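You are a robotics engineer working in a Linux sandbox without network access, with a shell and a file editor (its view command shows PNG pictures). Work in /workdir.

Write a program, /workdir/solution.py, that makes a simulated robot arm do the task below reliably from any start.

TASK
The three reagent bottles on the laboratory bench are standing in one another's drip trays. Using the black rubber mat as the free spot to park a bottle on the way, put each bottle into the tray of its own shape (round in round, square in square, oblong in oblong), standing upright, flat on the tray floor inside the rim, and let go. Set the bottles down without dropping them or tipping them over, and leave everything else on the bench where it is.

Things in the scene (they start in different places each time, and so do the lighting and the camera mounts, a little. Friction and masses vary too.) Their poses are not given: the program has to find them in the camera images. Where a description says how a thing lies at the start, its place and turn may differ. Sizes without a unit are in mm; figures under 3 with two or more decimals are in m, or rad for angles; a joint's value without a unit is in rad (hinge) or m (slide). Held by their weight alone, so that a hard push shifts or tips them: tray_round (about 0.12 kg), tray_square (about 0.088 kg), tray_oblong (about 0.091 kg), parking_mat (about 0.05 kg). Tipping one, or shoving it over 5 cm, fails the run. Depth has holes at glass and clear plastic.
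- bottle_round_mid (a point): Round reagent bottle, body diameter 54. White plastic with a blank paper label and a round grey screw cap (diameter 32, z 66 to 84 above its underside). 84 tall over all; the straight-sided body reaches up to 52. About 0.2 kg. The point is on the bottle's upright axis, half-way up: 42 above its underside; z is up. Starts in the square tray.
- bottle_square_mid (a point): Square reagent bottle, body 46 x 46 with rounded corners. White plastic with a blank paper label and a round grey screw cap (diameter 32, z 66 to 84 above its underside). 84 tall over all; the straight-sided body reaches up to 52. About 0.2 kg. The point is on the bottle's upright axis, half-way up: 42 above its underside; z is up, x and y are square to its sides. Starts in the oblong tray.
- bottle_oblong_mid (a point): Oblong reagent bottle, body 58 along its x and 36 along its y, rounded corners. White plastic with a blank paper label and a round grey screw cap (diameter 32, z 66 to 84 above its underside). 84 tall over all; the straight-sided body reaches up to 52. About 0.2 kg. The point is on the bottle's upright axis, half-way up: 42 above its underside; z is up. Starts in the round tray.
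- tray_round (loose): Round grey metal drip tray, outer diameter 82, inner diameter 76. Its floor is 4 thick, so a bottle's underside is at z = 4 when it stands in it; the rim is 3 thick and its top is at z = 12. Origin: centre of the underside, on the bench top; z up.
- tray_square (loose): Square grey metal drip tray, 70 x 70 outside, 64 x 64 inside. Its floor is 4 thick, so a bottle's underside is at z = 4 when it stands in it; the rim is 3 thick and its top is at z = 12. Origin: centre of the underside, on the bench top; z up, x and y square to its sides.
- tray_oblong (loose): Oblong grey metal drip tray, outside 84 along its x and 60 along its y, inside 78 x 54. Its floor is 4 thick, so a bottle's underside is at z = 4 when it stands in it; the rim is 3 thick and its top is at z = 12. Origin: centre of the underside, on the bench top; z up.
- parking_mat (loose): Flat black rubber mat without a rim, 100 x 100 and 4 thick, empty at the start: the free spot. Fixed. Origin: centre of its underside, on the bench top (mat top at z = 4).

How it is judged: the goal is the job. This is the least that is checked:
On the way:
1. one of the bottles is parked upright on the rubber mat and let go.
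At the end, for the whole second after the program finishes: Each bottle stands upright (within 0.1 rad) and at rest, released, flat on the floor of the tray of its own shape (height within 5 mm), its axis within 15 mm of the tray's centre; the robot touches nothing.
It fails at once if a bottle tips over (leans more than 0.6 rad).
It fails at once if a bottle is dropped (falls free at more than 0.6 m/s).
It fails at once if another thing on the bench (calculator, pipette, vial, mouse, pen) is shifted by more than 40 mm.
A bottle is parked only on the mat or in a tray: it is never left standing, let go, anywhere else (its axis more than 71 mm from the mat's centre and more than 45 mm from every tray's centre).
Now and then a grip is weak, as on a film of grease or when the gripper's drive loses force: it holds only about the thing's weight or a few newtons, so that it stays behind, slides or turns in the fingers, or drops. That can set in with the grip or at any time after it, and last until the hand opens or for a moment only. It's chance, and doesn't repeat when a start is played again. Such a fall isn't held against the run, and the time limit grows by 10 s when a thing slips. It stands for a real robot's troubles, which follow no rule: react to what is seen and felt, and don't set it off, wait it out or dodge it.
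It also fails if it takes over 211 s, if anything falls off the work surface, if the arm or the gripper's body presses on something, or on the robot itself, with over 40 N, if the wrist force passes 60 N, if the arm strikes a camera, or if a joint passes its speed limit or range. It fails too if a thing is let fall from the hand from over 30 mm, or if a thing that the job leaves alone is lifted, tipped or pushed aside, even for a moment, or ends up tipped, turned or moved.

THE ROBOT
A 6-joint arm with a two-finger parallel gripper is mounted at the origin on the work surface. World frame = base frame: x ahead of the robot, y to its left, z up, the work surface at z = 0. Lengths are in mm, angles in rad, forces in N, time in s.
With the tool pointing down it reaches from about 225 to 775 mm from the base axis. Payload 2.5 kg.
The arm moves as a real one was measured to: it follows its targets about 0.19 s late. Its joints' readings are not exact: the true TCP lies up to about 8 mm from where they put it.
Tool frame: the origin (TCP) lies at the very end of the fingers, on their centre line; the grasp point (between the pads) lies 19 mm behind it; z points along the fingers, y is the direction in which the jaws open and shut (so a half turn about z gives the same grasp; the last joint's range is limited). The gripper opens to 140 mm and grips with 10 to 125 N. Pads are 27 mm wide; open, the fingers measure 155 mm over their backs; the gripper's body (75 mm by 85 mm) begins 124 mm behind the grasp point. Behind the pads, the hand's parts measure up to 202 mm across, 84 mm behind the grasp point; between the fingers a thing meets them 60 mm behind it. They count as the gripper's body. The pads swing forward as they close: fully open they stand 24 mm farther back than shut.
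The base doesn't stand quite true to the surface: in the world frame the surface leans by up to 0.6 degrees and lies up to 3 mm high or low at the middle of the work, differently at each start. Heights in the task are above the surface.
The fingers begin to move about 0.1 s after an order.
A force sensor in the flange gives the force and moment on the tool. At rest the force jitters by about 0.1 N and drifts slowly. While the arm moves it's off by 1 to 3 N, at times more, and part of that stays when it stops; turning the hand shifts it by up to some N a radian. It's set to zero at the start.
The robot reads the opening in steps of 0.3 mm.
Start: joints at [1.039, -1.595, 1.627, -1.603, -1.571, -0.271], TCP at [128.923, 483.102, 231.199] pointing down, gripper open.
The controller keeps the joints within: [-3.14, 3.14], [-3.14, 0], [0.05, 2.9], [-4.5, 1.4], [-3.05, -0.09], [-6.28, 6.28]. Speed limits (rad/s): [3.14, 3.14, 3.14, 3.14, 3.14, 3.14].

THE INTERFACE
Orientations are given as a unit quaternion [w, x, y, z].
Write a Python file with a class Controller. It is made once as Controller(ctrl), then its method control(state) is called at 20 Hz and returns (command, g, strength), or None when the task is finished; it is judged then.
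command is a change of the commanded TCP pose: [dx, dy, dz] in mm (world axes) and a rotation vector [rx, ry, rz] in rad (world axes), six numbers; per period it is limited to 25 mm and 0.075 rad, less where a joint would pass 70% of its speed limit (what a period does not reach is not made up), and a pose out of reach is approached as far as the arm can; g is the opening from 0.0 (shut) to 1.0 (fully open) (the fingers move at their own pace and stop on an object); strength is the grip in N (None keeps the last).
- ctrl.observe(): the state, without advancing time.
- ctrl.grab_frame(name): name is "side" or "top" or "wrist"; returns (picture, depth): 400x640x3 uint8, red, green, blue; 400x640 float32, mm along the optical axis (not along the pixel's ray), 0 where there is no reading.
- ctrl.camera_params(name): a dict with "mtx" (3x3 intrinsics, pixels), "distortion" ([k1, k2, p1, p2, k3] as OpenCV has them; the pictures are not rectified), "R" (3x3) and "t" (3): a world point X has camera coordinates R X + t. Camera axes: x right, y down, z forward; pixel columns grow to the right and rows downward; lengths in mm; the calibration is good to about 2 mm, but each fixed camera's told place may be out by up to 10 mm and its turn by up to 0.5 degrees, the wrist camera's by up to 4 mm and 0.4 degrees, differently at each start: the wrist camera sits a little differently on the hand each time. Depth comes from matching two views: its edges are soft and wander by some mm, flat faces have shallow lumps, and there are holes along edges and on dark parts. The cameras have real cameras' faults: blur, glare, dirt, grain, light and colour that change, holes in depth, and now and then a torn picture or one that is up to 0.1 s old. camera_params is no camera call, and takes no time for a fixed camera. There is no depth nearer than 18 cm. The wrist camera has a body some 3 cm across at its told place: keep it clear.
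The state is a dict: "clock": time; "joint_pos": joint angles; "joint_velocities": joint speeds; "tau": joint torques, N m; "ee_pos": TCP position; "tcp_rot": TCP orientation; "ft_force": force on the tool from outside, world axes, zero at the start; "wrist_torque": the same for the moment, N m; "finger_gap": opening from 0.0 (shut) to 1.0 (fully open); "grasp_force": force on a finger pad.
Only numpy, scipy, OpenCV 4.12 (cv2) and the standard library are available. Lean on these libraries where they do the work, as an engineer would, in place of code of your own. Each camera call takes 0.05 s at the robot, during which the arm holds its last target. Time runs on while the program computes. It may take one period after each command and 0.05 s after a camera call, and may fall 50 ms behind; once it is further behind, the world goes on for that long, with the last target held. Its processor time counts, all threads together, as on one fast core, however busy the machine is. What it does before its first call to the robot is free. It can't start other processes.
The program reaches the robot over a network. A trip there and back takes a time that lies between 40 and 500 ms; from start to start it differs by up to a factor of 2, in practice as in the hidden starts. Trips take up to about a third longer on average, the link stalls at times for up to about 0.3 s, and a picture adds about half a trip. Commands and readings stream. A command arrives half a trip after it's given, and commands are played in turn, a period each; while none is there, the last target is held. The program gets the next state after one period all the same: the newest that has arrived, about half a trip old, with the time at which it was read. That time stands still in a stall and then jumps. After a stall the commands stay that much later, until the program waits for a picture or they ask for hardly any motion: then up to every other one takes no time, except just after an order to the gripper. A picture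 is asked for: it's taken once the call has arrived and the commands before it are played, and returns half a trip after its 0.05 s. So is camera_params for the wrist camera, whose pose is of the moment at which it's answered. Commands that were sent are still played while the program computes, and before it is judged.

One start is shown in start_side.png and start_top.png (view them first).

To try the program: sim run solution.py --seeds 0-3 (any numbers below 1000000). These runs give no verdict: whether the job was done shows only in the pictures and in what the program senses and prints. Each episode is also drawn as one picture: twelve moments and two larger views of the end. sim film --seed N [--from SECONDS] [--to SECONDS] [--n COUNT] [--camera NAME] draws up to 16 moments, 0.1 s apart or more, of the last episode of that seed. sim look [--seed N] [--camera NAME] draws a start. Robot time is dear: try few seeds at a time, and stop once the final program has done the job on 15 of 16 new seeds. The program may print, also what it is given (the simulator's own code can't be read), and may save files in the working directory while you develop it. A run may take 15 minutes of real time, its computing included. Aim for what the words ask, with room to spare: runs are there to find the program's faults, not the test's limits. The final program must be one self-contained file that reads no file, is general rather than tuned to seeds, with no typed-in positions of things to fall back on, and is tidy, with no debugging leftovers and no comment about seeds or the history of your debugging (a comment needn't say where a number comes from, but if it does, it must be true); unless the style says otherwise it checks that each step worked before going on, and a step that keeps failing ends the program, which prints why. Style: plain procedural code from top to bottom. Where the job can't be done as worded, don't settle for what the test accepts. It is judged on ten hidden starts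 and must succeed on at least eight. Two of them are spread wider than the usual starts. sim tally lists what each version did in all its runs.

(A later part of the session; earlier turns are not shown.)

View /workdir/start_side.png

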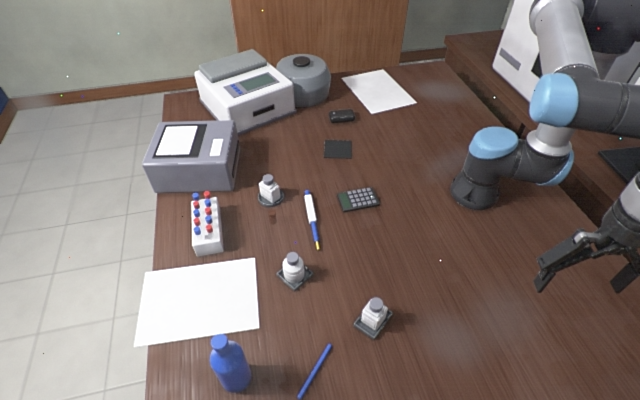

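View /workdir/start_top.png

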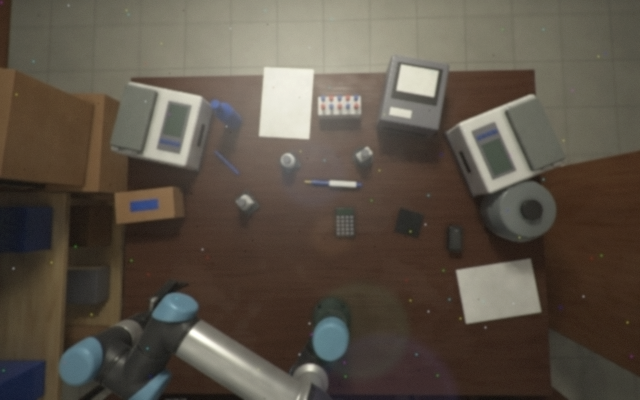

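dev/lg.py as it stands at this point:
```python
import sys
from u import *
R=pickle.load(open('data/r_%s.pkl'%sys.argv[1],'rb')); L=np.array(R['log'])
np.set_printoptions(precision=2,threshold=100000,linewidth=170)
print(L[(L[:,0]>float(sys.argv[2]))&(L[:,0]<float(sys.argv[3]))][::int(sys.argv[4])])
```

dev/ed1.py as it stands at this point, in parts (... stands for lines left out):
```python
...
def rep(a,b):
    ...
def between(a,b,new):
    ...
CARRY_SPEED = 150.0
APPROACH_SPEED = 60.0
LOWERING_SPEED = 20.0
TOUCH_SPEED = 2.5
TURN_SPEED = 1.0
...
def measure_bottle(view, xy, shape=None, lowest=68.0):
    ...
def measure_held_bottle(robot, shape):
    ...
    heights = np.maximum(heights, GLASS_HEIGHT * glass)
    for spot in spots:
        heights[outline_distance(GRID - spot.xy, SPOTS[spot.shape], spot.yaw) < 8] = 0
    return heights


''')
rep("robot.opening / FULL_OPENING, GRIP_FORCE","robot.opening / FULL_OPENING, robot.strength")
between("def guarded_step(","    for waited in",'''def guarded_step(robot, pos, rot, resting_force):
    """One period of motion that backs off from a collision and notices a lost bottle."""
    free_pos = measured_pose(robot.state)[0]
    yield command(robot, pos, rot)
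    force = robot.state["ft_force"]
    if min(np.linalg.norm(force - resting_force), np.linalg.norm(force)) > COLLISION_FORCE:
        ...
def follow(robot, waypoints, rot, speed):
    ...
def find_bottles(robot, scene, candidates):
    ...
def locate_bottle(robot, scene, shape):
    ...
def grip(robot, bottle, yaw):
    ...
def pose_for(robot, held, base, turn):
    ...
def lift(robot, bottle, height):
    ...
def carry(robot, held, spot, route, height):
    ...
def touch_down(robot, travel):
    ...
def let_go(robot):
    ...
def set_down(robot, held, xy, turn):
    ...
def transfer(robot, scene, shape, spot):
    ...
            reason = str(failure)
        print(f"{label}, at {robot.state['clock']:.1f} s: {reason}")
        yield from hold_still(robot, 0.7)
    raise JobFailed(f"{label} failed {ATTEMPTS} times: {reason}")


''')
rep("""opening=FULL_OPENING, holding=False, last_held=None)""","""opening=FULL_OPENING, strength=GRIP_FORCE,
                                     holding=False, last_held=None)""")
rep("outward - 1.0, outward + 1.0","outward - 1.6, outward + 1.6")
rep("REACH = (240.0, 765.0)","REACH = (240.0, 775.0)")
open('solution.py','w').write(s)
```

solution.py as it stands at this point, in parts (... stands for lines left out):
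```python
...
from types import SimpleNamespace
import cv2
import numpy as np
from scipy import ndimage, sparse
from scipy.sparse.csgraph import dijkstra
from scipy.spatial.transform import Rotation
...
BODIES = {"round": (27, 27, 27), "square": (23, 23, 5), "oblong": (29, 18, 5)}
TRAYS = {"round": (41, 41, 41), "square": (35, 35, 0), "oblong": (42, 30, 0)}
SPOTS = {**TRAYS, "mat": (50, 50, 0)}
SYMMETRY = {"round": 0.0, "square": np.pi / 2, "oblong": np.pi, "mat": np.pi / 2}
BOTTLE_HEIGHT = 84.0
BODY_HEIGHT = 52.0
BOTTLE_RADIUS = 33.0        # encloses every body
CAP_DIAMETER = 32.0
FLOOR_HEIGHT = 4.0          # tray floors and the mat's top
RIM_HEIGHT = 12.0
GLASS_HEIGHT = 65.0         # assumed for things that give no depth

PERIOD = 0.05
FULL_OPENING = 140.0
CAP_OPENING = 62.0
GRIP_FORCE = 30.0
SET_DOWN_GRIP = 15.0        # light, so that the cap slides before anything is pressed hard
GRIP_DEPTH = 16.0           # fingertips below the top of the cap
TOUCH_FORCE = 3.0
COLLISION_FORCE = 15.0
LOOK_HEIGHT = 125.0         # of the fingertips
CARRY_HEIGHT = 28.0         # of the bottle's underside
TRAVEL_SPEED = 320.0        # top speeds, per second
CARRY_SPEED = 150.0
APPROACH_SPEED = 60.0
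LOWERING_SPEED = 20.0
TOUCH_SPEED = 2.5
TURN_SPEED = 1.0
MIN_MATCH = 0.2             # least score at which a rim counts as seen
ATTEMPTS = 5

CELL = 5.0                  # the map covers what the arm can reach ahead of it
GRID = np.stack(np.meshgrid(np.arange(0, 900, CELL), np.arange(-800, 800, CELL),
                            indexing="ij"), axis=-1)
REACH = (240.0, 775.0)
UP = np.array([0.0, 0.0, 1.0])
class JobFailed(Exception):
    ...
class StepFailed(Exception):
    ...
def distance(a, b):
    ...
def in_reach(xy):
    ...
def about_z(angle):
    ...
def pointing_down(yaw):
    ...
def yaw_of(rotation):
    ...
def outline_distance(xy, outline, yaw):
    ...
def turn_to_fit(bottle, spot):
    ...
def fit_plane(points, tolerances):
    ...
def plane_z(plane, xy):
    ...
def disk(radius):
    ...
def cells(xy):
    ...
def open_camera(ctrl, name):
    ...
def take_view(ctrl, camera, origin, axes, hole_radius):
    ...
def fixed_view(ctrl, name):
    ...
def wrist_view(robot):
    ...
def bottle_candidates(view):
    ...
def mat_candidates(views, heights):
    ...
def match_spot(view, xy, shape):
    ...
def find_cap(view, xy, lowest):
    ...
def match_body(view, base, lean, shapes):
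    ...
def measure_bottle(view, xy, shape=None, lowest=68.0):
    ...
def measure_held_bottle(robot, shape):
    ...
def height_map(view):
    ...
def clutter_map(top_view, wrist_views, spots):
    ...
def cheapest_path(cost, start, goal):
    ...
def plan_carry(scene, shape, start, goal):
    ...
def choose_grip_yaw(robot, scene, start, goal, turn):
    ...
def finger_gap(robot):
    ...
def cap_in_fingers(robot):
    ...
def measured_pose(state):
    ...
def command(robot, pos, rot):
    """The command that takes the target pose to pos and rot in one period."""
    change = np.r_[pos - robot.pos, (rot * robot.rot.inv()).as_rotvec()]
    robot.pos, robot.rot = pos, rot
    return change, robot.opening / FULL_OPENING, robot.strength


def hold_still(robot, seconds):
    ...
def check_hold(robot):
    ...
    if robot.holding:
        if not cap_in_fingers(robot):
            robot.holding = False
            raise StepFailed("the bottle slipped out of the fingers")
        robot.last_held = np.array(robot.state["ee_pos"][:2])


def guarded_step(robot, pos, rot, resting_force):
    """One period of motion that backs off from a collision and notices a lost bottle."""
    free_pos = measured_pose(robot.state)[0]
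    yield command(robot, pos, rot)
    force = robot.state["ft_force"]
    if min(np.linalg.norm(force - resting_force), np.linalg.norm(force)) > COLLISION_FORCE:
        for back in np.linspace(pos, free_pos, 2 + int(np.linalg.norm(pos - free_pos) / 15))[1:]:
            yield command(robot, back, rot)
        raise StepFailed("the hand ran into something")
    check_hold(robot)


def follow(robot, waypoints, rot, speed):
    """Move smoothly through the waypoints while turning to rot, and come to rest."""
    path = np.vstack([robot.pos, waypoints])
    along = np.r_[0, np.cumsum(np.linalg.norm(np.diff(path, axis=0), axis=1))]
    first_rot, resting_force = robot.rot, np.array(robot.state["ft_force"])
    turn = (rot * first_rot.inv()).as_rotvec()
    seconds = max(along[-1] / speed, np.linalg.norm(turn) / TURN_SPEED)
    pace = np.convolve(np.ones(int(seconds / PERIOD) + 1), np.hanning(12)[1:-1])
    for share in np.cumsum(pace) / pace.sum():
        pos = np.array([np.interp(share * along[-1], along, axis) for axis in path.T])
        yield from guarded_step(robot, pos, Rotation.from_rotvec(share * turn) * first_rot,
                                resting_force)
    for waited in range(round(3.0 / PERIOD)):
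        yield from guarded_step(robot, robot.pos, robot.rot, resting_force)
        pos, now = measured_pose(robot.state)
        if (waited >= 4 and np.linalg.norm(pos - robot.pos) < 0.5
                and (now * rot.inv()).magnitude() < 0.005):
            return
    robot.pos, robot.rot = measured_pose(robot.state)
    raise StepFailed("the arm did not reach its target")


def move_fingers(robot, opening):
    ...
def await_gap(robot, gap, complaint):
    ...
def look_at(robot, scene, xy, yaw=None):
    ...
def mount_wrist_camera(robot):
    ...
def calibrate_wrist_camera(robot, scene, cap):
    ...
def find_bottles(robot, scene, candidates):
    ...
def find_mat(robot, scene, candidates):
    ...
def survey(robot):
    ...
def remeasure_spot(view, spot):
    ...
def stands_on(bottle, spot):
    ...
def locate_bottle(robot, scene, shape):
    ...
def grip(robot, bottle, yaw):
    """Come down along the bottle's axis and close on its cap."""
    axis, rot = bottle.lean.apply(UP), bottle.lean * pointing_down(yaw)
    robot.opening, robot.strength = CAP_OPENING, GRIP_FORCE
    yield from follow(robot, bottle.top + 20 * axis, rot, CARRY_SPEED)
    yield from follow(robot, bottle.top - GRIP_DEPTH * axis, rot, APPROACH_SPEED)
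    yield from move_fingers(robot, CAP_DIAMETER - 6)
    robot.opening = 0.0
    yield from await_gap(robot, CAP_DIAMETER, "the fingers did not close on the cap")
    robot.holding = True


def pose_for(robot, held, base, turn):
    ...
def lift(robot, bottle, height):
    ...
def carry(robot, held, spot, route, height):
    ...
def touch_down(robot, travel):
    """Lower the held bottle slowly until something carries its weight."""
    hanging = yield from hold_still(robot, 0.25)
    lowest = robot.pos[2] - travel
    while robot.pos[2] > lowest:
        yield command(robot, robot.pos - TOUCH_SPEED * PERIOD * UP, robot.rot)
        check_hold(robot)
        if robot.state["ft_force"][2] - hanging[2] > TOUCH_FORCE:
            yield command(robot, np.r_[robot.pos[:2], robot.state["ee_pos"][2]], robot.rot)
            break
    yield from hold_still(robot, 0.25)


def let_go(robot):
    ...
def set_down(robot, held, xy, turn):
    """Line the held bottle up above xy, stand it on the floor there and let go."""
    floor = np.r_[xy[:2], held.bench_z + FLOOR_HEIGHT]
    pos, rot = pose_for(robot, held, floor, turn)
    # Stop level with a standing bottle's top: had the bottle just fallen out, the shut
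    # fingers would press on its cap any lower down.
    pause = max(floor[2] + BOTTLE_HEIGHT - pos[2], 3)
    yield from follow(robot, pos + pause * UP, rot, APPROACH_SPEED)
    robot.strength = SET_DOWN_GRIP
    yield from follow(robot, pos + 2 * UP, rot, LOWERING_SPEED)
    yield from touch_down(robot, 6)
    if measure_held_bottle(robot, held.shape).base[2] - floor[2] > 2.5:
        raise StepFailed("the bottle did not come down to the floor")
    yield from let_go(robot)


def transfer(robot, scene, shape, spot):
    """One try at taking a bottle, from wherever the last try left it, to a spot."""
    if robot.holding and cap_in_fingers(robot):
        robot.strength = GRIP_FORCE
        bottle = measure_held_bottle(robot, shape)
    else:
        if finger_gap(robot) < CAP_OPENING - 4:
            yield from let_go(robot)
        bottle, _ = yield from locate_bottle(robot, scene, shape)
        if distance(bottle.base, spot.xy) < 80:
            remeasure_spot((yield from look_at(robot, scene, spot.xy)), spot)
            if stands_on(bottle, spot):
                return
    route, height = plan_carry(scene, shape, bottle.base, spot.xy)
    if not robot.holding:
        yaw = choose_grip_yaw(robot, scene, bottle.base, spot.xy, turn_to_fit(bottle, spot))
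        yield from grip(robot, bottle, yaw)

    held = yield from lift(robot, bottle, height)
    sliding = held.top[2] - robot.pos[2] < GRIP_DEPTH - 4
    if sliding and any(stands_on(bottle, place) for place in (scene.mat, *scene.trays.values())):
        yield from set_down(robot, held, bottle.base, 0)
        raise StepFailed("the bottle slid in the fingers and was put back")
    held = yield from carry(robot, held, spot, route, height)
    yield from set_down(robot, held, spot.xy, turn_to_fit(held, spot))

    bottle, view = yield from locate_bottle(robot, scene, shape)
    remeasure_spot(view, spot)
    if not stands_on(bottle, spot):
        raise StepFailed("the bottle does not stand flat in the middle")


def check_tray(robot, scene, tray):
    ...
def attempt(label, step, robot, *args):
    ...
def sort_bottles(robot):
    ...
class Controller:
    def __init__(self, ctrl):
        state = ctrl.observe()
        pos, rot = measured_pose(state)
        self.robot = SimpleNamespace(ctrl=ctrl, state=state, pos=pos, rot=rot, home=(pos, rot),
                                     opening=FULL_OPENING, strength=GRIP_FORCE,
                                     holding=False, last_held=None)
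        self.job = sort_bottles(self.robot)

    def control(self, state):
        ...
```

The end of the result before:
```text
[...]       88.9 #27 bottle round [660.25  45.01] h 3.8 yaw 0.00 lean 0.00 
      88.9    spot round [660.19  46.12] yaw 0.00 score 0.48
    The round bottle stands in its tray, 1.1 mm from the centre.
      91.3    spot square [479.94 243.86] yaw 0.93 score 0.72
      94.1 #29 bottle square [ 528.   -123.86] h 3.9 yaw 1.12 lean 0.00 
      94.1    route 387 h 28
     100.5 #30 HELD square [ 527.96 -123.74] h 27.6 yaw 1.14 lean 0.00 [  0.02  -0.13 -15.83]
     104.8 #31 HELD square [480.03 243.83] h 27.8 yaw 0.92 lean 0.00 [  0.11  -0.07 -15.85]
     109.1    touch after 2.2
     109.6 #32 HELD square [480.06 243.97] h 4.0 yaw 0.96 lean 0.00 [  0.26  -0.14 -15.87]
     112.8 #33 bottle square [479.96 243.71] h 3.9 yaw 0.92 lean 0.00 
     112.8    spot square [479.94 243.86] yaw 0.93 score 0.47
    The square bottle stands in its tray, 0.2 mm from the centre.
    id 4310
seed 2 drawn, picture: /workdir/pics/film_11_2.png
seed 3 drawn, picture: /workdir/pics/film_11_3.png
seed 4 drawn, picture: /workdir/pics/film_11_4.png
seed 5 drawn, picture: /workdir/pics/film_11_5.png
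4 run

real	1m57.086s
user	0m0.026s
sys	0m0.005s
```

```bash
cd /workdir; python3 - <<'E'
import pickle,numpy as np
np.set_printoptions(precision=1,suppress=True,linewidth=170)
for k in (22156,4641,3049,4310):
    L=np.array(pickle.load(open('data/r_%d.pkl'%k,'rb'))['log']); F=np.linalg.norm(L[:,7:10],axis=1); print(k,'median',np.median(F),np.percentile(F,90))
    for i in range(len(L)):
        if F[i]>11 and F[i]==F[max(0,i-15):i+15].max(): print(L[i])
E
python3 dev/lg.py 22156 94.8 97 2; python3 dev/lg.py 22156 106 107.8 1; python3 dev/lg.py 4310 51.3 53.8 2; sim tally
```

```text
22156 median 2.353120304492331 3.6522315673743155
[ 106.9  365.  -272.4   82.5  365.3 -272.7   84.9   -1.1    4.1   21.6   14.6   15.1    0.     1. ]
[ 108.   365.  -272.4   82.5  365.3 -273.    83.6   -6.4    4.9   21.8    0.    11.1   23.6    0. ]
[129.2 470.3 394.1  70.1 470.4 394.3  70.   -4.6  -2.6   9.7  29.9  30.3  32.8   0. ]
4641 median 2.551644315575403 3.790895655847439
[  39.3  531.2 -372.9   66.3  531.4 -373.    66.1   -2.1    1.4   11.2   29.9   30.4   32.8    0. ]
[129.  360.3 373.4  67.3 360.6 373.6  67.2  -3.3  -3.1  11.1  29.9  30.5  32.8   0. ]
3049 median 5.092250312584959 6.236631839983442
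[ 37.5 404.9 151.9  69.3 405.2 151.9  69.2  -3.1   3.5  12.9  29.9  30.6  32.8   0. ]
[  94.7  512.1 -336.6   68.5  512.2 -336.8   68.3    0.5    6.9    9.6   29.9   30.3   32.8    0. ]
4310 median 2.8708792797212923 4.076282662382297
[  31.6  528.  -123.2   65.   528.2 -123.3   64.9   -1.5   -0.1   12.    29.9   30.5   32.8    0. ]
[  53.2  507.3 -275.2   68.1  507.7 -275.8   67.6   -5.5    2.9   26.4   30.5   18.     0.     1. ]
[  98.3  528.  -123.9   64.8  528.  -123.7   64.9   -1.8    3.1   10.9   30.5   23.1    0.     0. ]
[[  94.83  365.52 -271.98   66.06  365.52 -271.98   66.05   -1.39   -0.53    0.91   56.55    0.     31.55    0.  ]
 [  94.94  365.52 -271.98   66.06  365.52 -271.98   66.05   -1.38   -0.93    1.07   55.57    0.     26.      0.  ]
 [  95.04  365.52 -271.98   66.06  365.52 -271.98   66.05   -1.26   -0.54    0.9    50.05    0.      0.      0.  ]
 [  95.11  365.52 -271.98   66.06  365.52 -271.98   66.05   -1.08   -0.48    1.04   46.15    0.      0.      0.  ]
 [  95.13  365.52 -271.98   66.06  365.52 -271.98   66.05   -1.14   -1.      1.13   45.5     0.      0.      0.  ]
 [  95.34  365.52 -271.98   66.06  365.52 -271.98   66.05   -1.36   -0.62    0.74   33.47    0.      0.      0.  ]
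 [  95.42  365.52 -271.98   66.06  365.7  -271.9    66.22   -1.56    2.75    6.13   29.9    29.06    0.      0.  ]
 [  95.52  365.52 -271.98   66.1   365.67 -271.87   66.23   -1.87    2.04    5.44   29.9    29.08    0.      1.  ]
 [  95.64  365.52 -271.98   66.74  365.65 -271.86   66.17   -1.03    1.52    3.75   29.9    29.69    0.      1.  ]
 [  95.72  365.52 -271.98   68.96  365.65 -271.86   66.17   -1.14    1.45    3.98   29.9    29.69    0.      1.  ]
 [  95.84  365.52 -271.98   73.03  365.65 -271.86   66.17   -1.07    1.62    3.8    29.9    29.69    0.      1.  ]
 [  95.92  365.52 -271.98   78.21  365.65 -271.86   66.17   -1.25    1.65    3.77   29.9    29.69    0.      1.  ]
 [  96.04  365.52 -271.98   83.38  365.65 -271.85   66.17   -1.48    1.64    3.65   29.9    29.68    0.      1.  ]
 [  96.12  365.52 -271.98   87.45  365.6  -271.83   66.22   -0.67    0.61    0.56   29.9    29.45    0.      1.  ]
 [  96.23  365.52 -271.98   89.67  365.41 -271.8    66.82   -0.44   -0.98   -2.02   29.9    29.39    0.      1.  ]
 [  96.33  365.52 -271.98   90.32  365.38 -271.79   68.59   -0.62   -1.29   -2.76   29.9    29.39    0.      1.  ]
 [  96.42  365.52 -271.98   90.35  365.39 -271.81   72.01   -1.76   -1.2    -2.2    29.57   29.39    0.      1.  ]
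 [  96.54  365.52 -271.98   90.35  365.42 -271.85   77.33   -1.83   -0.9    -2.67   29.25   29.38    0.      1.  ]
 [  96.64  365.52 -271.98   90.35  365.45 -271.89   82.05   -1.2    -0.32   -3.11   28.27   29.35    0.      1.  ]
 [  96.74  365.52 -271.98   90.35  365.59 -272.07   86.11   -1.49   -0.94   -0.12    0.65    0.      0.      0.  ]
 [  96.84  365.52 -271.98   90.35  365.57 -272.04   88.52   -1.83   -0.62   -0.03    0.      0.      0.      0.  ]
 [  96.91  365.52 -271.98   90.35  365.56 -272.02   89.4    -1.95   -1.21   -0.29    0.      0.      0.      0.  ]]
[[ 106.04  365.   -272.49   73.    365.05 -272.37   66.03   -1.63    0.55    1.04   31.2     8.06    0.      1.  ]
 [ 106.09  365.   -272.49   75.52  365.05 -272.37   66.02   -1.46    0.18    0.77   31.2     7.96    0.      1.  ]
 [ 106.14  365.   -272.49   78.18  365.05 -272.37   66.02   -1.11    0.37    0.71   31.2     7.95    0.      1.  ]
 [ 106.2   365.   -272.49   80.85  365.05 -272.37   66.02   -0.86    0.75    1.01   31.2     7.94    0.      1.  ]
 [ 106.22  365.   -272.49   83.37  365.05 -272.37   66.02   -1.15    0.39    0.71   31.2     7.94    0.      1.  ]
 [ 106.28  365.   -272.49   85.61  365.05 -272.37   66.03   -1.51    0.37    0.61   31.2     7.94    0.      1.  ]
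 [ 106.36  365.   -272.49   87.44  364.99 -272.33   66.13   -1.27   -0.22   -0.5    31.2     7.83    0.      1.  ]
 [ 106.41  365.   -272.49   88.79  364.96 -272.31   66.4    -1.35   -0.2    -0.91   31.2     7.76    0.      1.  ]
 [ 106.46  365.   -272.49   89.66  364.94 -272.3    66.95   -1.49   -0.13   -0.48   31.2     7.64    0.      1.  ]
 [ 106.5   365.   -272.49   90.13  364.94 -272.3    67.67   -1.83   -0.37   -0.26   31.2     7.48    0.      1.  ]
 [ 106.55  365.   -272.49   90.31  364.93 -272.31   68.88   -1.75   -0.59   -0.97   31.2     7.19    0.      1.  ]
 [ 106.6   365.   -272.49   90.35  364.94 -272.32   70.48   -1.99   -0.33   -0.86   31.2     6.81    0.      1.  ]
 [ 106.65  365.   -272.49   90.35  364.95 -272.34   72.42   -2.59    0.27   -1.53   31.2     6.31    0.      1.  ]
 [ 106.69  365.   -272.49   90.35  364.96 -272.35   74.25   -1.94   -0.07   -0.93   31.2     5.8     0.      1.  ]
 [ 106.74  365.   -272.49   90.35  364.97 -272.39   76.61   -1.44    0.15   -0.52   31.2     6.43    0.      1.  ]
 [ 106.81  365.   -272.49   90.35  364.99 -272.41   79.82   -1.84   -0.24   -0.56   30.87    7.8     0.      1.  ]
 [ 106.87  365.   -272.49   90.35  365.   -272.43   82.49   -0.69   -0.48   -1.59   30.22    7.75    0.      1.  ]
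 [ 106.92  365.   -272.43   82.49  365.34 -272.73   84.95   -1.13    4.05   21.55   14.62   15.06    0.      1.  ]
 [ 106.95  365.   -272.43   82.49  365.75 -273.05   86.69   -0.73    2.53   13.19    7.47    8.82    0.      1.  ]
 [ 107.    365.   -272.43   82.49  365.62 -272.86   88.04   -0.62    3.     11.45    2.27    7.84    0.      1.  ]
 [ 107.05  365.   -272.43   82.49  365.33 -272.73   88.84   -1.9    -0.36   -0.19    0.      0.      0.      1.  ]
 [ 107.12  365.   -272.43   82.49  365.06 -272.54   89.4    -0.8    -1.42    0.58    0.      0.      0.      1.  ]
 [ 107.16  365.   -272.43   82.49  365.03 -272.52   89.7    -1.06   -1.03    0.28    0.      0.      0.      1.  ]
 [ 107.21  365.   -272.43   82.49  365.02 -272.51   89.95   -1.2    -0.44    0.28    0.      0.      0.      1.  ]
 [ 107.24  365.   -272.43   82.49  365.01 -272.51   90.07   -1.43   -0.84   -0.07    0.      0.      0.      1.  ]
 [ 107.28  365.   -272.43   82.49  365.04 -272.55   90.12   -1.47   -0.69    0.69    0.      0.      0.      1.  ]
 [ 107.37  365.   -272.43   82.49  365.1  -272.6    87.8    -1.42   -0.53   -0.38    0.      0.      0.      1.  ]
 [ 107.41  365.   -272.43   82.49  365.03 -272.48   86.2    -1.66   -0.23   -0.75    0.      0.      0.      1.  ]
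 [ 107.46  365.   -272.43   82.49  364.97 -272.41   84.77   -1.89   -0.5    -0.2     0.      0.      0.      1.  ]
 [ 107.52  365.   -272.43   82.49  364.96 -272.4    83.75   -2.25   -0.47    3.61    0.      2.61    0.      1.  ]
 [ 107.57  365.   -272.43   82.49  365.12 -272.65   83.65   -4.53    2.87   14.42    0.      7.39    0.      1.  ]
 [ 107.62  365.   -272.43   82.49  365.2  -272.78   83.65   -5.64    4.05   17.6     0.      9.07    0.      1.  ]
 [ 107.65  365.   -272.43   82.49  365.24 -272.83   83.65   -5.82    4.26   18.88    0.      9.69    2.95    0.  ]
 [ 107.7   365.   -272.43   82.49  365.27 -272.88   83.64   -5.98    4.33   19.9     0.     10.28    5.9     0.  ]
 [ 107.77  365.   -272.43   82.49  365.3  -272.92   83.64   -6.38    4.08   20.97    0.     10.69    8.86    0.  ]]
[[  51.33  507.21 -275.16   79.6   507.08 -275.04   81.43    1.57   -0.24   -1.6    29.9    29.4     0.      1.  ]
 [  51.44  507.21 -275.16   79.6   507.07 -275.04   80.16    1.45   -0.2    -2.11   29.9    29.4     0.      1.  ]
 [  51.55  507.21 -275.16   79.52  507.09 -275.04   79.65    1.7    -0.27   -1.99   29.9    29.4     0.      1.  ]
 [  51.63  507.21 -275.16   79.03  507.09 -275.05   79.51    2.04    0.09   -1.69   29.9    29.4     0.      1.  ]
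 [  51.74  507.21 -275.16   77.86  507.1  -275.05   79.44    2.09   -0.     -1.44   29.9    29.4     0.      1.  ]
 [  51.83  507.21 -275.16   76.12  507.1  -275.06   79.43    2.06   -0.45   -1.48   29.9    29.4     0.      1.  ]
 [  51.93  507.21 -275.16   74.16  507.1  -275.06   79.4     1.56   -0.19   -1.74   29.9    29.4     0.      1.  ]
 [  52.02  507.21 -275.16   72.18  507.1  -275.07   79.27    2.09    0.32   -1.78   29.9    29.4     0.      1.  ]
 [  52.15  507.21 -275.16   70.21  507.12 -275.08   78.63    1.25   -0.7    -0.64   30.87   15.96    0.      1.  ]
 [  52.23  507.21 -275.16   68.31  507.11 -275.06   77.83    1.35   -0.84   -1.23   30.55   15.88    0.      1.  ]
 [  52.34  507.21 -275.16   66.82  507.12 -275.07   76.09    2.35   -0.84   -2.35   30.55   15.88    0.      1.  ]
 [  52.44  507.21 -275.16   66.01  507.11 -275.06   74.27    2.28   -1.2    -1.67   30.55   15.88    0.      1.  ]
 [  52.54  507.21 -275.16   65.77  507.1  -275.06   72.35    2.18   -0.69   -1.28   30.55   15.88    0.      1.  ]
 [  52.64  507.21 -275.16   65.76  507.11 -275.05   70.42    1.47   -1.24   -2.09   30.55   15.89    0.      1.  ]
 [  52.74  507.21 -275.16   65.76  507.1  -275.05   68.59    1.35   -0.31   -1.63   30.55   15.88    0.      1.  ]
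 [  52.84  507.3  -275.25   68.08  507.39 -275.46   67.9    -2.89    0.52   16.81   30.55   17.17    0.      1.  ]
 [  52.94  507.3  -275.25   68.08  507.57 -275.68   67.76   -4.45    1.8    23.35   30.55   17.74    0.      1.  ]
 [  53.04  507.3  -275.25   68.08  507.69 -275.78   67.65   -4.75    2.31   25.3    30.55   17.92    0.      1.  ]
 [  53.14  507.3  -275.25   68.08  507.7  -275.79   67.62   -5.46    2.91   26.1    30.55   18.01    0.      1.  ]
 [  53.22  507.3  -275.25   68.08  507.68 -275.77   67.67   -5.04    2.29   23.49   30.55   17.83    0.      1.  ]
 [  53.35  507.3  -275.25   68.08  507.56 -275.53   68.01    1.94   -0.92    5.46   30.55   16.42    0.      1.  ]
 [  53.44  507.3  -275.25   68.08  507.49 -275.43   68.1     2.15   -1.45    2.64   30.55   16.2     0.      1.  ]
 [  53.55  507.3  -275.25   68.08  507.45 -275.41   68.17    2.58   -1.76    2.05   30.55   16.13    0.      1.  ]]
version 1, dev/p0.py: 2 runs, on seeds 0-1; peak wrist force 0 N, highest fall 0 mm, largest shift of a thing to be left alone 0 mm
version 2, dev/p1.py: 3 runs, on seeds 0-2; peak wrist force 2 N, highest fall 0 mm, largest shift of a thing to be left alone 0 mm
version 3, dev/logged.py: 2 runs, on seeds 0-1; peak wrist force 16 N, highest fall 6 mm, largest shift of a thing to be left alone 0 mm
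version 4, dev/logged.py: 4 runs, on seeds 2-5; peak wrist force 27 N, highest fall 1 mm, largest shift of a thing to be left alone 0 mm
The program as it stands hasn't run.
```

```bash
cd /workdir; cat > dev/ed.py <<'E'
s=open('solution.py').read()
def rep(a,b):
    global s
    assert s.count(a)==1,(s.count(a),a); s=s.replace(a,b)
def between(a,b,new):
    global s
    i=s.index(a); j=s.index(b,i); s=s[:i]+new+s[j:]
def save(): open('solution.py','w').write(s)
E
cat > dev/ed2.py <<'E'
from ed import *
between("GRIP_FORCE =","GRIP_DEPTH","GRIP_FORCE = 18.0           # light, so that the cap slides before anything is pressed hard\n")
rep("LOWERING_SPEED = 20.0","LOWERING_SPEED = 12.0")
rep("COLLISION_FORCE = 15.0","COLLISION_FORCE = 12.0")
rep("FULL_OPENING, robot.strength","FULL_OPENING, GRIP_FORCE")
rep("robot.opening, robot.strength = CAP_OPENING, GRIP_FORCE","robot.opening = CAP_OPENING")
rep("    robot.strength = SET_DOWN_GRIP\n","")
rep("        robot.strength = GRIP_FORCE\n","")
rep("""opening=FULL_OPENING, strength=GRIP_FORCE,
                                     holding""","opening=FULL_OPENING, holding")
between("def guarded_step(","def follow(",'''def guarded_step(robot, pos, rot, resting_force):
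    """One period of motion. The hand backs off upward from a collision or a lost bottle."""
    free_pos = measured_pose(robot.state)[0]
    yield command(robot, pos, rot)
    force = robot.state["ft_force"]
    collided = min(np.linalg.norm(force - resting_force), np.linalg.norm(force)) > COLLISION_FORCE
    clear_z = max(pos[2], free_pos[2]) + 4
    if robot.holding and not cap_in_fingers(robot):
        yield from back_off(robot, np.r_[pos[:2], clear_z])
    elif collided:
        yield from back_off(robot, np.r_[free_pos[:2], clear_z])
        raise StepFailed("the hand ran into something")
    check_hold(robot)


''')
rep("def guarded_step(",'''def back_off(robot, pos):
    """Go to pos at once, without a ramp."""
    steps = int(np.linalg.norm(pos - robot.pos) / (CARRY_SPEED * PERIOD)) + 1
    for waypoint in np.linspace(robot.pos, pos, steps + 1)[1:]:
        yield command(robot, waypoint, robot.rot)


def guarded_step(''')
rep("""        yield command(robot, robot.pos - TOUCH_SPEED * PERIOD * UP, robot.rot)
        check_hold(robot)
""","""        yield from guarded_step(robot, robot.pos - TOUCH_SPEED * PERIOD * UP, robot.rot, hanging)
""")
rep("""close on the cap")
    robot.holding = True""","""close on the cap")
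    if robot.state["grasp_force"] < 0.6 * GRIP_FORCE:
        raise StepFailed("the grip on the cap is too weak")
    robot.holding = True""")
save()
E
python3 dev/ed2.py; cat > dev/inject.py <<'E'

_carry=carry
_todo=[('end',100),('start',12),('end',62),('end',40)]
_I={'arm':None,'n':0,'seen':set()}
def carry(robot,held,spot,route,height):
    key=(held.shape,spot.shape)
    if key not in _I['seen']:
        _I['seen'].add(key); _I['arm']=(_todo.pop(0),route[0],route[-1])
    return (yield from _carry(robot,held,spot,route,height))
_K2=Controller
class Controller(_K2):
    def control(s,st):
        o=_K2.control(s,st)
        if _I['arm']:
            (w,d),a,b=_I['arm']
            if (w=='start' and distance(s.robot.pos,a)>d) or (w=='end' and distance(s.robot.pos,b)<d):
                print(_t(),'INJECT',w,d,s.robot.pos); _I['arm']=None; _I['n']=4
        if _I['n'] and o: _I['n']-=1; return o[0],35/140,o[2]
        return o
E
cat solution.py dev/hook.py dev/inject.py > dev/injected.py; sim run dev/injected.py --seeds 6-7
```

```text
seed 6: stopped at 158.52 s: the program stopped with an error, or used up its computing time (158.52 s, 1.85 s of it while the program computed)
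  peaks (forces smoothed over 0.04 s; joint_speed as a share of its limit): {'wrist_N': 12.4, 'joint_speed': 0.31}
  printed:
    Traceback (most recent call last):
      File "/workdir/dev/injected.py", line 832, in control
        o=_K2.control(s,st)
      File "/workdir/dev/injected.py", line 818, in control
        pickle.dump(_R,open('/workdir/data/r_%d.pkl'%k,'wb'))
        ~~~~~~~~~~~^^^^^^^^^^^^^^^^^^^^^^^^^^^^^^^^^^^^^^^^^^
    OSError: [Errno 27] File too large
       4.2 #2 bottle round [439.78 267.88] h 3.8 yaw 0.00 lean 0.00 
       7.1 #3 bottle round [438.16 266.64] h 3.8 yaw 0.00 lean 0.00 
       7.1 #4 bottle round [438.26 268.23] h 3.8 yaw 0.00 lean 0.00 
      10.0 #5 bottle square [640.76 164.82] h 3.8 yaw 0.50 lean 0.00 
      12.5 #6 bottle oblong [632.51 -33.08] h 3.9 yaw 1.82 lean 0.00 
      17.4 #8 bottle oblong [632.11 -32.45] h 3.8 yaw 1.84 lean 0.00 
      17.4    route 243 h 28
      23.4 #9 HELD oblong [632.27 -32.57] h 27.5 yaw 1.84 lean 0.00 [  0.17   0.1  -15.84]
      24.6 INJECT end 100 [ 552.48 -147.95   97.67]
    parking the oblong bottle, at 25.3 s: the bottle slipped out of the fingers
      30.1 #10 bottle oblong [ 558.52 -157.92] h -0.1 yaw 1.88 lean 0.00 
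      30.1    route 99 h 28
      36.1 #11 HELD oblong [ 558.89 -157.88] h 27.5 yaw 1.88 lean 0.00 [  0.37  -0.07 -15.75]
      38.4 #12 HELD oblong [ 470.09 -202.99] h 27.9 yaw 1.90 lean 0.00 [  0.46  -0.09 -15.81]
      43.2    touch after 2.3
      43.5 #13 HELD oblong [ 470.01 -202.99] h 4.0 yaw 1.90 lean 0.00 [  0.47  -0.1  -15.83]
      46.9 #14 bottle oblong [ 469.63 -202.88] h 3.9 yaw 1.88 lean 0.00 
      46.9    spot mat [ 470. -203.] yaw 0.39 score 0.91
      49.4    spot round [628.51 -32.08] yaw 0.00 score 0.68
      52.1 #16 bottle round [438.28 268.64] h 3.8 yaw 0.00 lean 0.00 
      52.1    route 622 h 28
    placing the round bottle, at 57.2 s: the bottle slipped out of the fingers
      61.3 #17 bottle round [438.37 268.85] h 3.8 yaw 0.00 lean 0.00 
      61.3    route 622 h 28
      67.1 #18 HELD round [438.4  268.91] h 27.7 yaw 0.00 lean 0.00 [  0.02  -0.06 -15.8 ]
      67.4 INJECT start 12 [450.93 266.51  99.41]
    placing the round bottle, at 68.1 s: the bottle slipped out of the fingers
      72.8 #19 bottle round [449.21 268.76] h 3.7 yaw 0.00 lean 0.00 
      72.8    route 611 h 28
      78.8 #20 HELD round [449.15 268.86] h 27.8 yaw 0.00 lean 0.00 [ -0.07  -0.09 -15.94]
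      84.3 #21 HELD round [628.53 -32.11] h 27.8 yaw 0.00 lean 0.00 [ -0.04  -0.06 -15.89]
      89.1    touch after 2.4
      89.6 #22 HELD round [628.21 -32.12] h 3.8 yaw 0.00 lean 0.00 [ -0.34   0.01 -15.93]
      92.8 #23 bottle round [628.24 -31.96] h 3.8 yaw 0.00 lean 0.00 
      92.8    spot round [628.51 -32.08] yaw 0.00 score 0.48
    The round bottle stands in its tray, 0.3 mm from the centre.
      95.5    spot square [442.26 267.23] yaw 1.32 score 0.68
      97.8 #25 bottle square [640.48 165.42] h 3.8 yaw 0.48 lean 0.00 
      97.8    route 223 h 28
     103.8 #26 HELD square [640.56 165.33] h 27.6 yaw 0.50 lean 0.00 [  0.09   0.08 -15.87]
     105.1 INJECT end 62 [493.76 245.69  98.55]
    placing the square bottle, at 105.8 s: the bottle slipped out of the fingers
     110.5 #27 bottle square [494.73 258.94] h -0.1 yaw 1.36 lean 0.00 
     112.2    spot square [433.26 272.23] yaw 1.32 score 0.60
     112.2    route 63 h 28
     118.7 #29 HELD square [494.56 259.13] h 27.5 yaw 1.34 lean 0.00 [ -0.26  -0.01 -15.68]
     120.6 #30 HELD square [433.51 272.07] h 27.8 yaw 1.32 lean 0.00 [  0.02  -0.09 -15.68]
     125.4    touch after 2.4
     125.8 #31 HELD square [433.13 272.44] h 3.9 yaw 1.34 lean 0.00 [ -0.22  -0.13 -15.74]
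     129.0 #32 bottle square [433.57 272.75] h 3.8 yaw 1.34 lean 0.00 
     129.0    spot square [433.26 272.23] yaw 1.32 score 0.48
    The square bottle stands in its tray, 0.6 mm from the centre.
     131.4    spot oblong [639.76 165.82] yaw 0.48 score 0.69
     134.4 #34 bottle oblong [ 469.93 -202.88] h 3.9 yaw 1.86 lean 0.00 
     134.4    route 748 h 28
     141.2 #35 HELD oblong [ 469.5  -202.89] h 27.6 yaw 1.88 lean 0.00 [ -0.43  -0.02 -15.81]
     146.1 INJECT end 40 [612.21 184.66  96.87]
    placing the oblong bottle, at 147.0 s: the bottle slipped out of the fingers
    placing the oblong bottle, at 151.6 s: no standing bottle is to be seen where one should be
    placing the oblong bottle, at 153.5 s: no standing bottle is to be seen where one should be
    placing the oblong bottle, at 155.3 s: no standing bottle is to be seen where one should be
    placing the oblong bottle, at 157.2 s: no standing bottle is to be seen where one should be
    Stopped: placing the oblong bottle failed 5 times: no standing bottle is to be seen where one should be
    id 24656
seed 7: stopped at 161.29 s: the program stopped with an error, or used up its computing time (161.29 s, 1.83 s of it while the program computed)
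  peaks (forces smoothed over 0.04 s; joint_speed as a share of its limit): {'wrist_N': 15.01, 'joint_speed': 0.31}
  printed:
    Traceback (most recent call last):
      File "/workdir/dev/injected.py", line 832, in control
        o=_K2.control(s,st)
      File "/workdir/dev/injected.py", line 818, in control
        pickle.dump(_R,open('/workdir/data/r_%d.pkl'%k,'wb'))
        ~~~~~~~~~~~^^^^^^^^^^^^^^^^^^^^^^^^^^^^^^^^^^^^^^^^^^
    OSError: [Errno 27] File too large
       4.3 #2 bottle round [569.02 320.69] h 3.8 yaw 0.00 lean 0.00 
       7.2 #3 bottle round [568.76 321.37] h 3.7 yaw 0.00 lean 0.00 
       7.2 #4 bottle round [569.57 321.  ] h 3.8 yaw 0.00 lean 0.00 
      11.1 #5 bottle square [ 500.33 -193.93] h 3.8 yaw 1.26 lean 0.00 
      13.7 #6 bottle oblong [ 661.51 -204.42] h 3.9 yaw 1.72 lean 0.00 
      18.8 #8 bottle oblong [ 661.14 -204.68] h 3.9 yaw 1.72 lean 0.00 
      18.8    route 267 h 28
      24.8 #9 HELD oblong [ 661.6  -204.64] h 27.6 yaw 1.74 lean 0.00 [  0.45  -0.09 -15.83]
      26.1 INJECT end 100 [599.54 -44.72  94.8 ]
    parking the oblong bottle, at 26.9 s: the bottle slipped out of the fingers
      31.6 #10 bottle oblong [598.14 -39.65] h -0.1 yaw 1.74 lean 0.00 
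      31.6    route 88 h 28
      37.6 #11 HELD oblong [598.69 -39.54] h 27.6 yaw 1.76 lean 0.00 [  0.54  -0.16 -15.75]
      39.6 #12 HELD oblong [602.29  47.93] h 27.9 yaw 1.76 lean 0.00 [  0.84  -0.12 -15.8 ]
      44.5    touch after 2.3
      45.0 #13 HELD oblong [601.66  48.06] h 4.0 yaw 1.76 lean 0.00 [  0.5   -0.15 -15.81]
      48.2 #14 bottle oblong [601.33  47.73] h 4.0 yaw 1.74 lean 0.00 
      48.2    spot mat [602.  48.] yaw 0.06 score 0.91
      50.7    spot round [ 658.51 -206.42] yaw 0.00 score 0.66
      53.9 #16 bottle round [569.48 321.32] h 3.7 yaw 0.00 lean 0.00 
      53.9    route 1092 h 28
      59.9 #17 HELD round [569.51 321.44] h 27.6 yaw 0.00 lean 0.00 [  0.02  -0.12 -15.87]
      60.1 INJECT start 12 [558.34 314.99  97.72]
    placing the round bottle, at 60.9 s: the bottle slipped out of the fingers
      65.6 #18 bottle round [556.54 314.54] h 8.1 yaw 0.00 lean 0.18 
      67.2 #19 bottle round [556.47 313.78] h 8.2 yaw 0.00 lean 0.18 
      67.2    route 1077 h 28
      72.9 #20 HELD round [557.07 314.03] h 19.7 yaw 0.00 lean 0.19 [  1.04  -0.15 -15.62]
      74.6 #21 HELD round [556.56 313.85] h 27.8 yaw 0.00 lean 0.00 [  1.13  -0.23 -15.63]
      83.2 #22 HELD round [ 658.44 -206.52] h 27.7 yaw 0.00 lean 0.00 [  1.06  -0.13 -15.61]
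      88.0    touch after 2.4
      88.5 #23 HELD round [ 658.43 -206.44] h 3.9 yaw 0.00 lean 0.00 [  0.98  -0.11 -15.65]
      91.7 #24 bottle round [ 658.48 -206.3 ] h 3.8 yaw 0.00 lean 0.00 
      91.7    spot round [ 658.51 -205.42] yaw 0.00 score 0.47
    The round bottle stands in its tray, 0.9 mm from the centre.
      94.9    spot square [565.57 323.  ] yaw 0.45 score 0.70
      98.2 #26 bottle square [ 500.27 -194.04] h 3.8 yaw 1.26 lean 0.00 
      98.2    route 822 h 28
     104.2 #27 HELD square [ 500.57 -193.91] h 27.7 yaw 1.28 lean 0.00 [  0.28  -0.15 -15.94]
     109.5 INJECT end 62 [524.15 284.77  97.16]
    placing the square bottle, at 110.2 s: the bottle slipped out of the fingers
     114.8 #28 bottle square [512.28 285.37] h -0.2 yaw 0.44 lean 0.00 
     116.3 #29 bottle square [511.79 285.11] h -0.1 yaw 0.42 lean 0.00 
     118.1    spot square [565.57 322.  ] yaw 0.45 score 0.71
     118.1    route 65 h 28
     124.6 #31 HELD square [512.03 285.62] h 27.6 yaw 0.42 lean 0.00 [  0.49  -0.26 -15.81]
     126.6 #32 HELD square [565.81 322.02] h 27.7 yaw 0.48 lean 0.00 [  0.69  -0.13 -15.75]
     131.3    touch after 2.5
     131.8 #33 HELD square [565.5  321.96] h 3.9 yaw 0.44 lean 0.00 [  0.62  -0.14 -15.76]
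     135.0 #34 bottle square [565.24 321.39] h 3.9 yaw 0.42 lean 0.00 
     135.0    spot square [566.57 323.  ] yaw 0.45 score 0.52
    The square bottle stands in its tray, 2.1 mm from the centre.
     138.2    spot oblong [ 498.33 -194.93] yaw 2.82 score 0.69
     140.9 #36 bottle oblong [601.28  47.96] h 3.9 yaw 1.74 lean 0.00 
     140.9    route 264 h 28
     147.3 #37 HELD oblong [601.69  48.21] h 27.7 yaw 1.76 lean 0.00 [  0.44  -0.2  -15.82]
     149.0 INJECT end 40 [ 513.88 -158.09   94.16]
    placing the oblong bottle, at 149.8 s: the bottle slipped out of the fingers
    placing the oblong bottle, at 154.3 s: no standing bottle is to be seen where one should be
    placing the oblong bottle, at 156.2 s: no standing bottle is to be seen where one should be
    placing the oblong bottle, at 158.1 s: no standing bottle is to be seen where one should be
    placing the oblong bottle, at 160.0 s: no standing bottle is to be seen where one should be
    Stopped: placing the oblong bottle failed 5 times: no standing bottle is to be seen where one should be
    id 7453
seed 6 drawn, picture: /workdir/pics/film_13_6.png
seed 7 drawn, picture: /workdir/pics/film_13_7.png
2 run
```

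View /workdir/pics/film_13_6.png

View /workdir/pics/film_13_7.png

```bash
cd /workdir; rm data/r_24656.pkl data/r_7453.pkl; sim tally; sim film --seed 7 --from 149.2 --to 150.7 --n 12 --camera wrist
```

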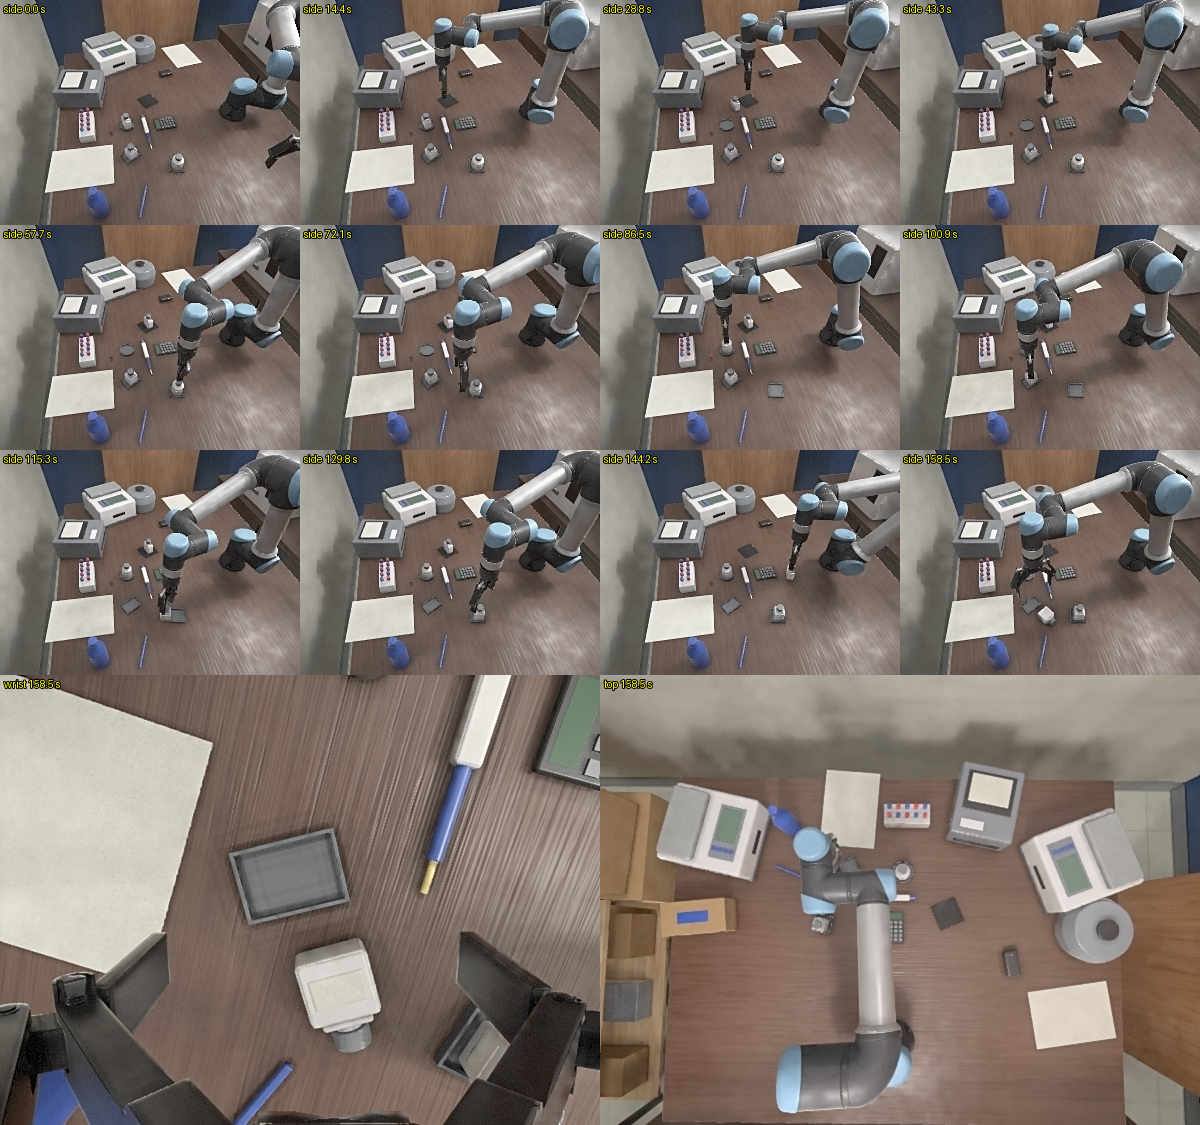

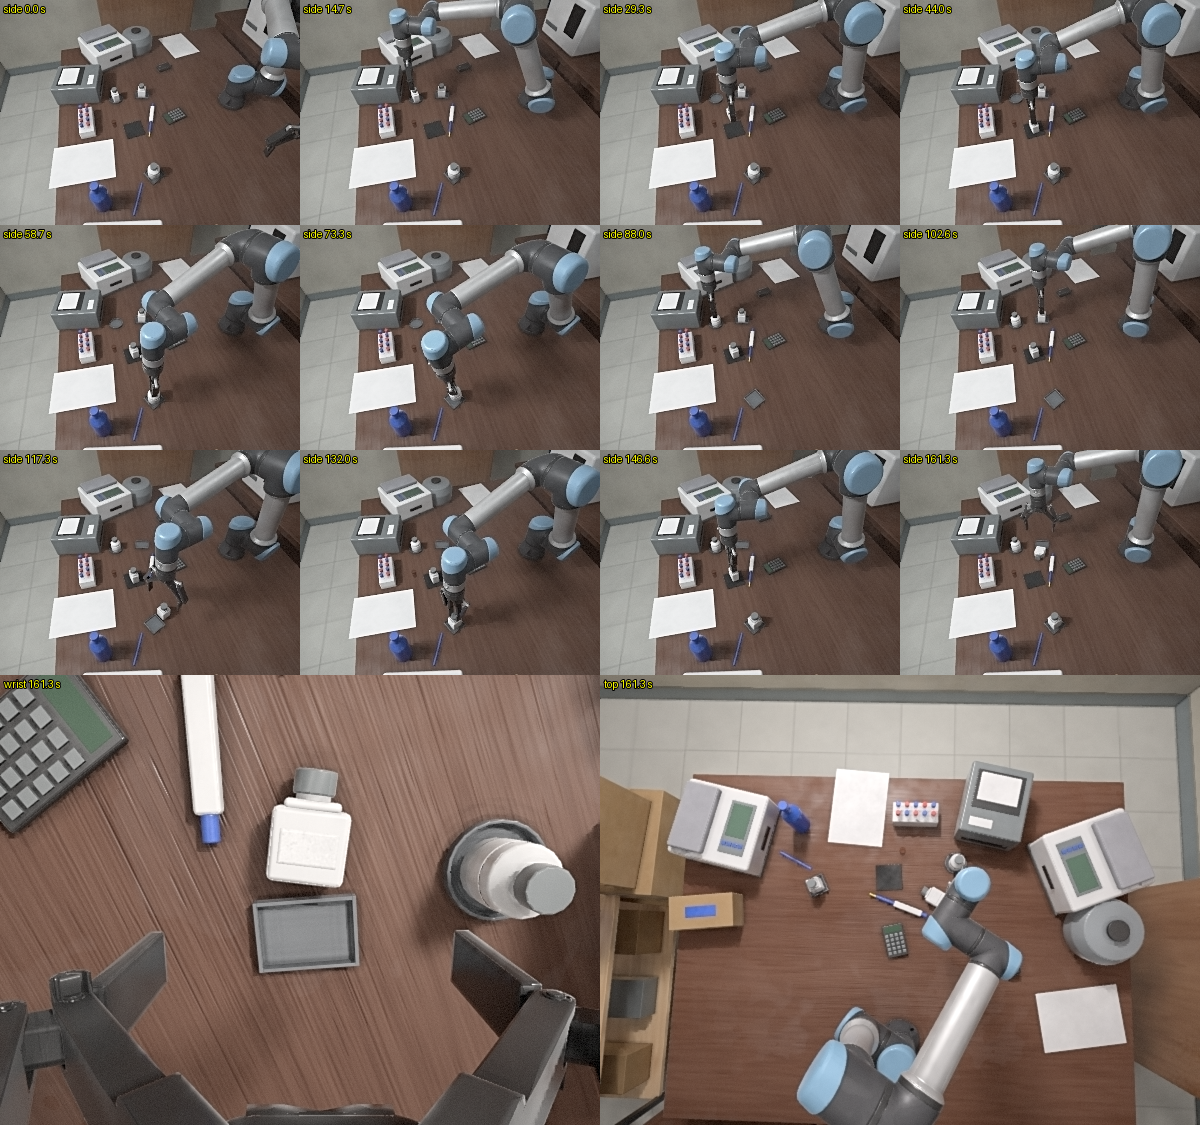

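```text
version 1, dev/p0.py: 2 runs, on seeds 0-1; peak wrist force 0 N, highest fall 0 mm, largest shift of a thing to be left alone 0 mm
version 2, dev/p1.py: 3 runs, on seeds 0-2; peak wrist force 2 N, highest fall 0 mm, largest shift of a thing to be left alone 0 mm
version 3, dev/logged.py: 2 runs, on seeds 0-1; peak wrist force 16 N, highest fall 6 mm, largest shift of a thing to be left alone 0 mm
version 4, dev/logged.py: 4 runs, on seeds 2-5; peak wrist force 27 N, highest fall 1 mm, largest shift of a thing to be left alone 0 mm
version 5, dev/injected.py: 2 runs, on seeds 6-7; peak wrist force 15 N, highest fall 17 mm, largest shift of a thing to be left alone 0 mm
The program as it stands hasn't run.
picture: /workdir/pics/part_0_7.png
```

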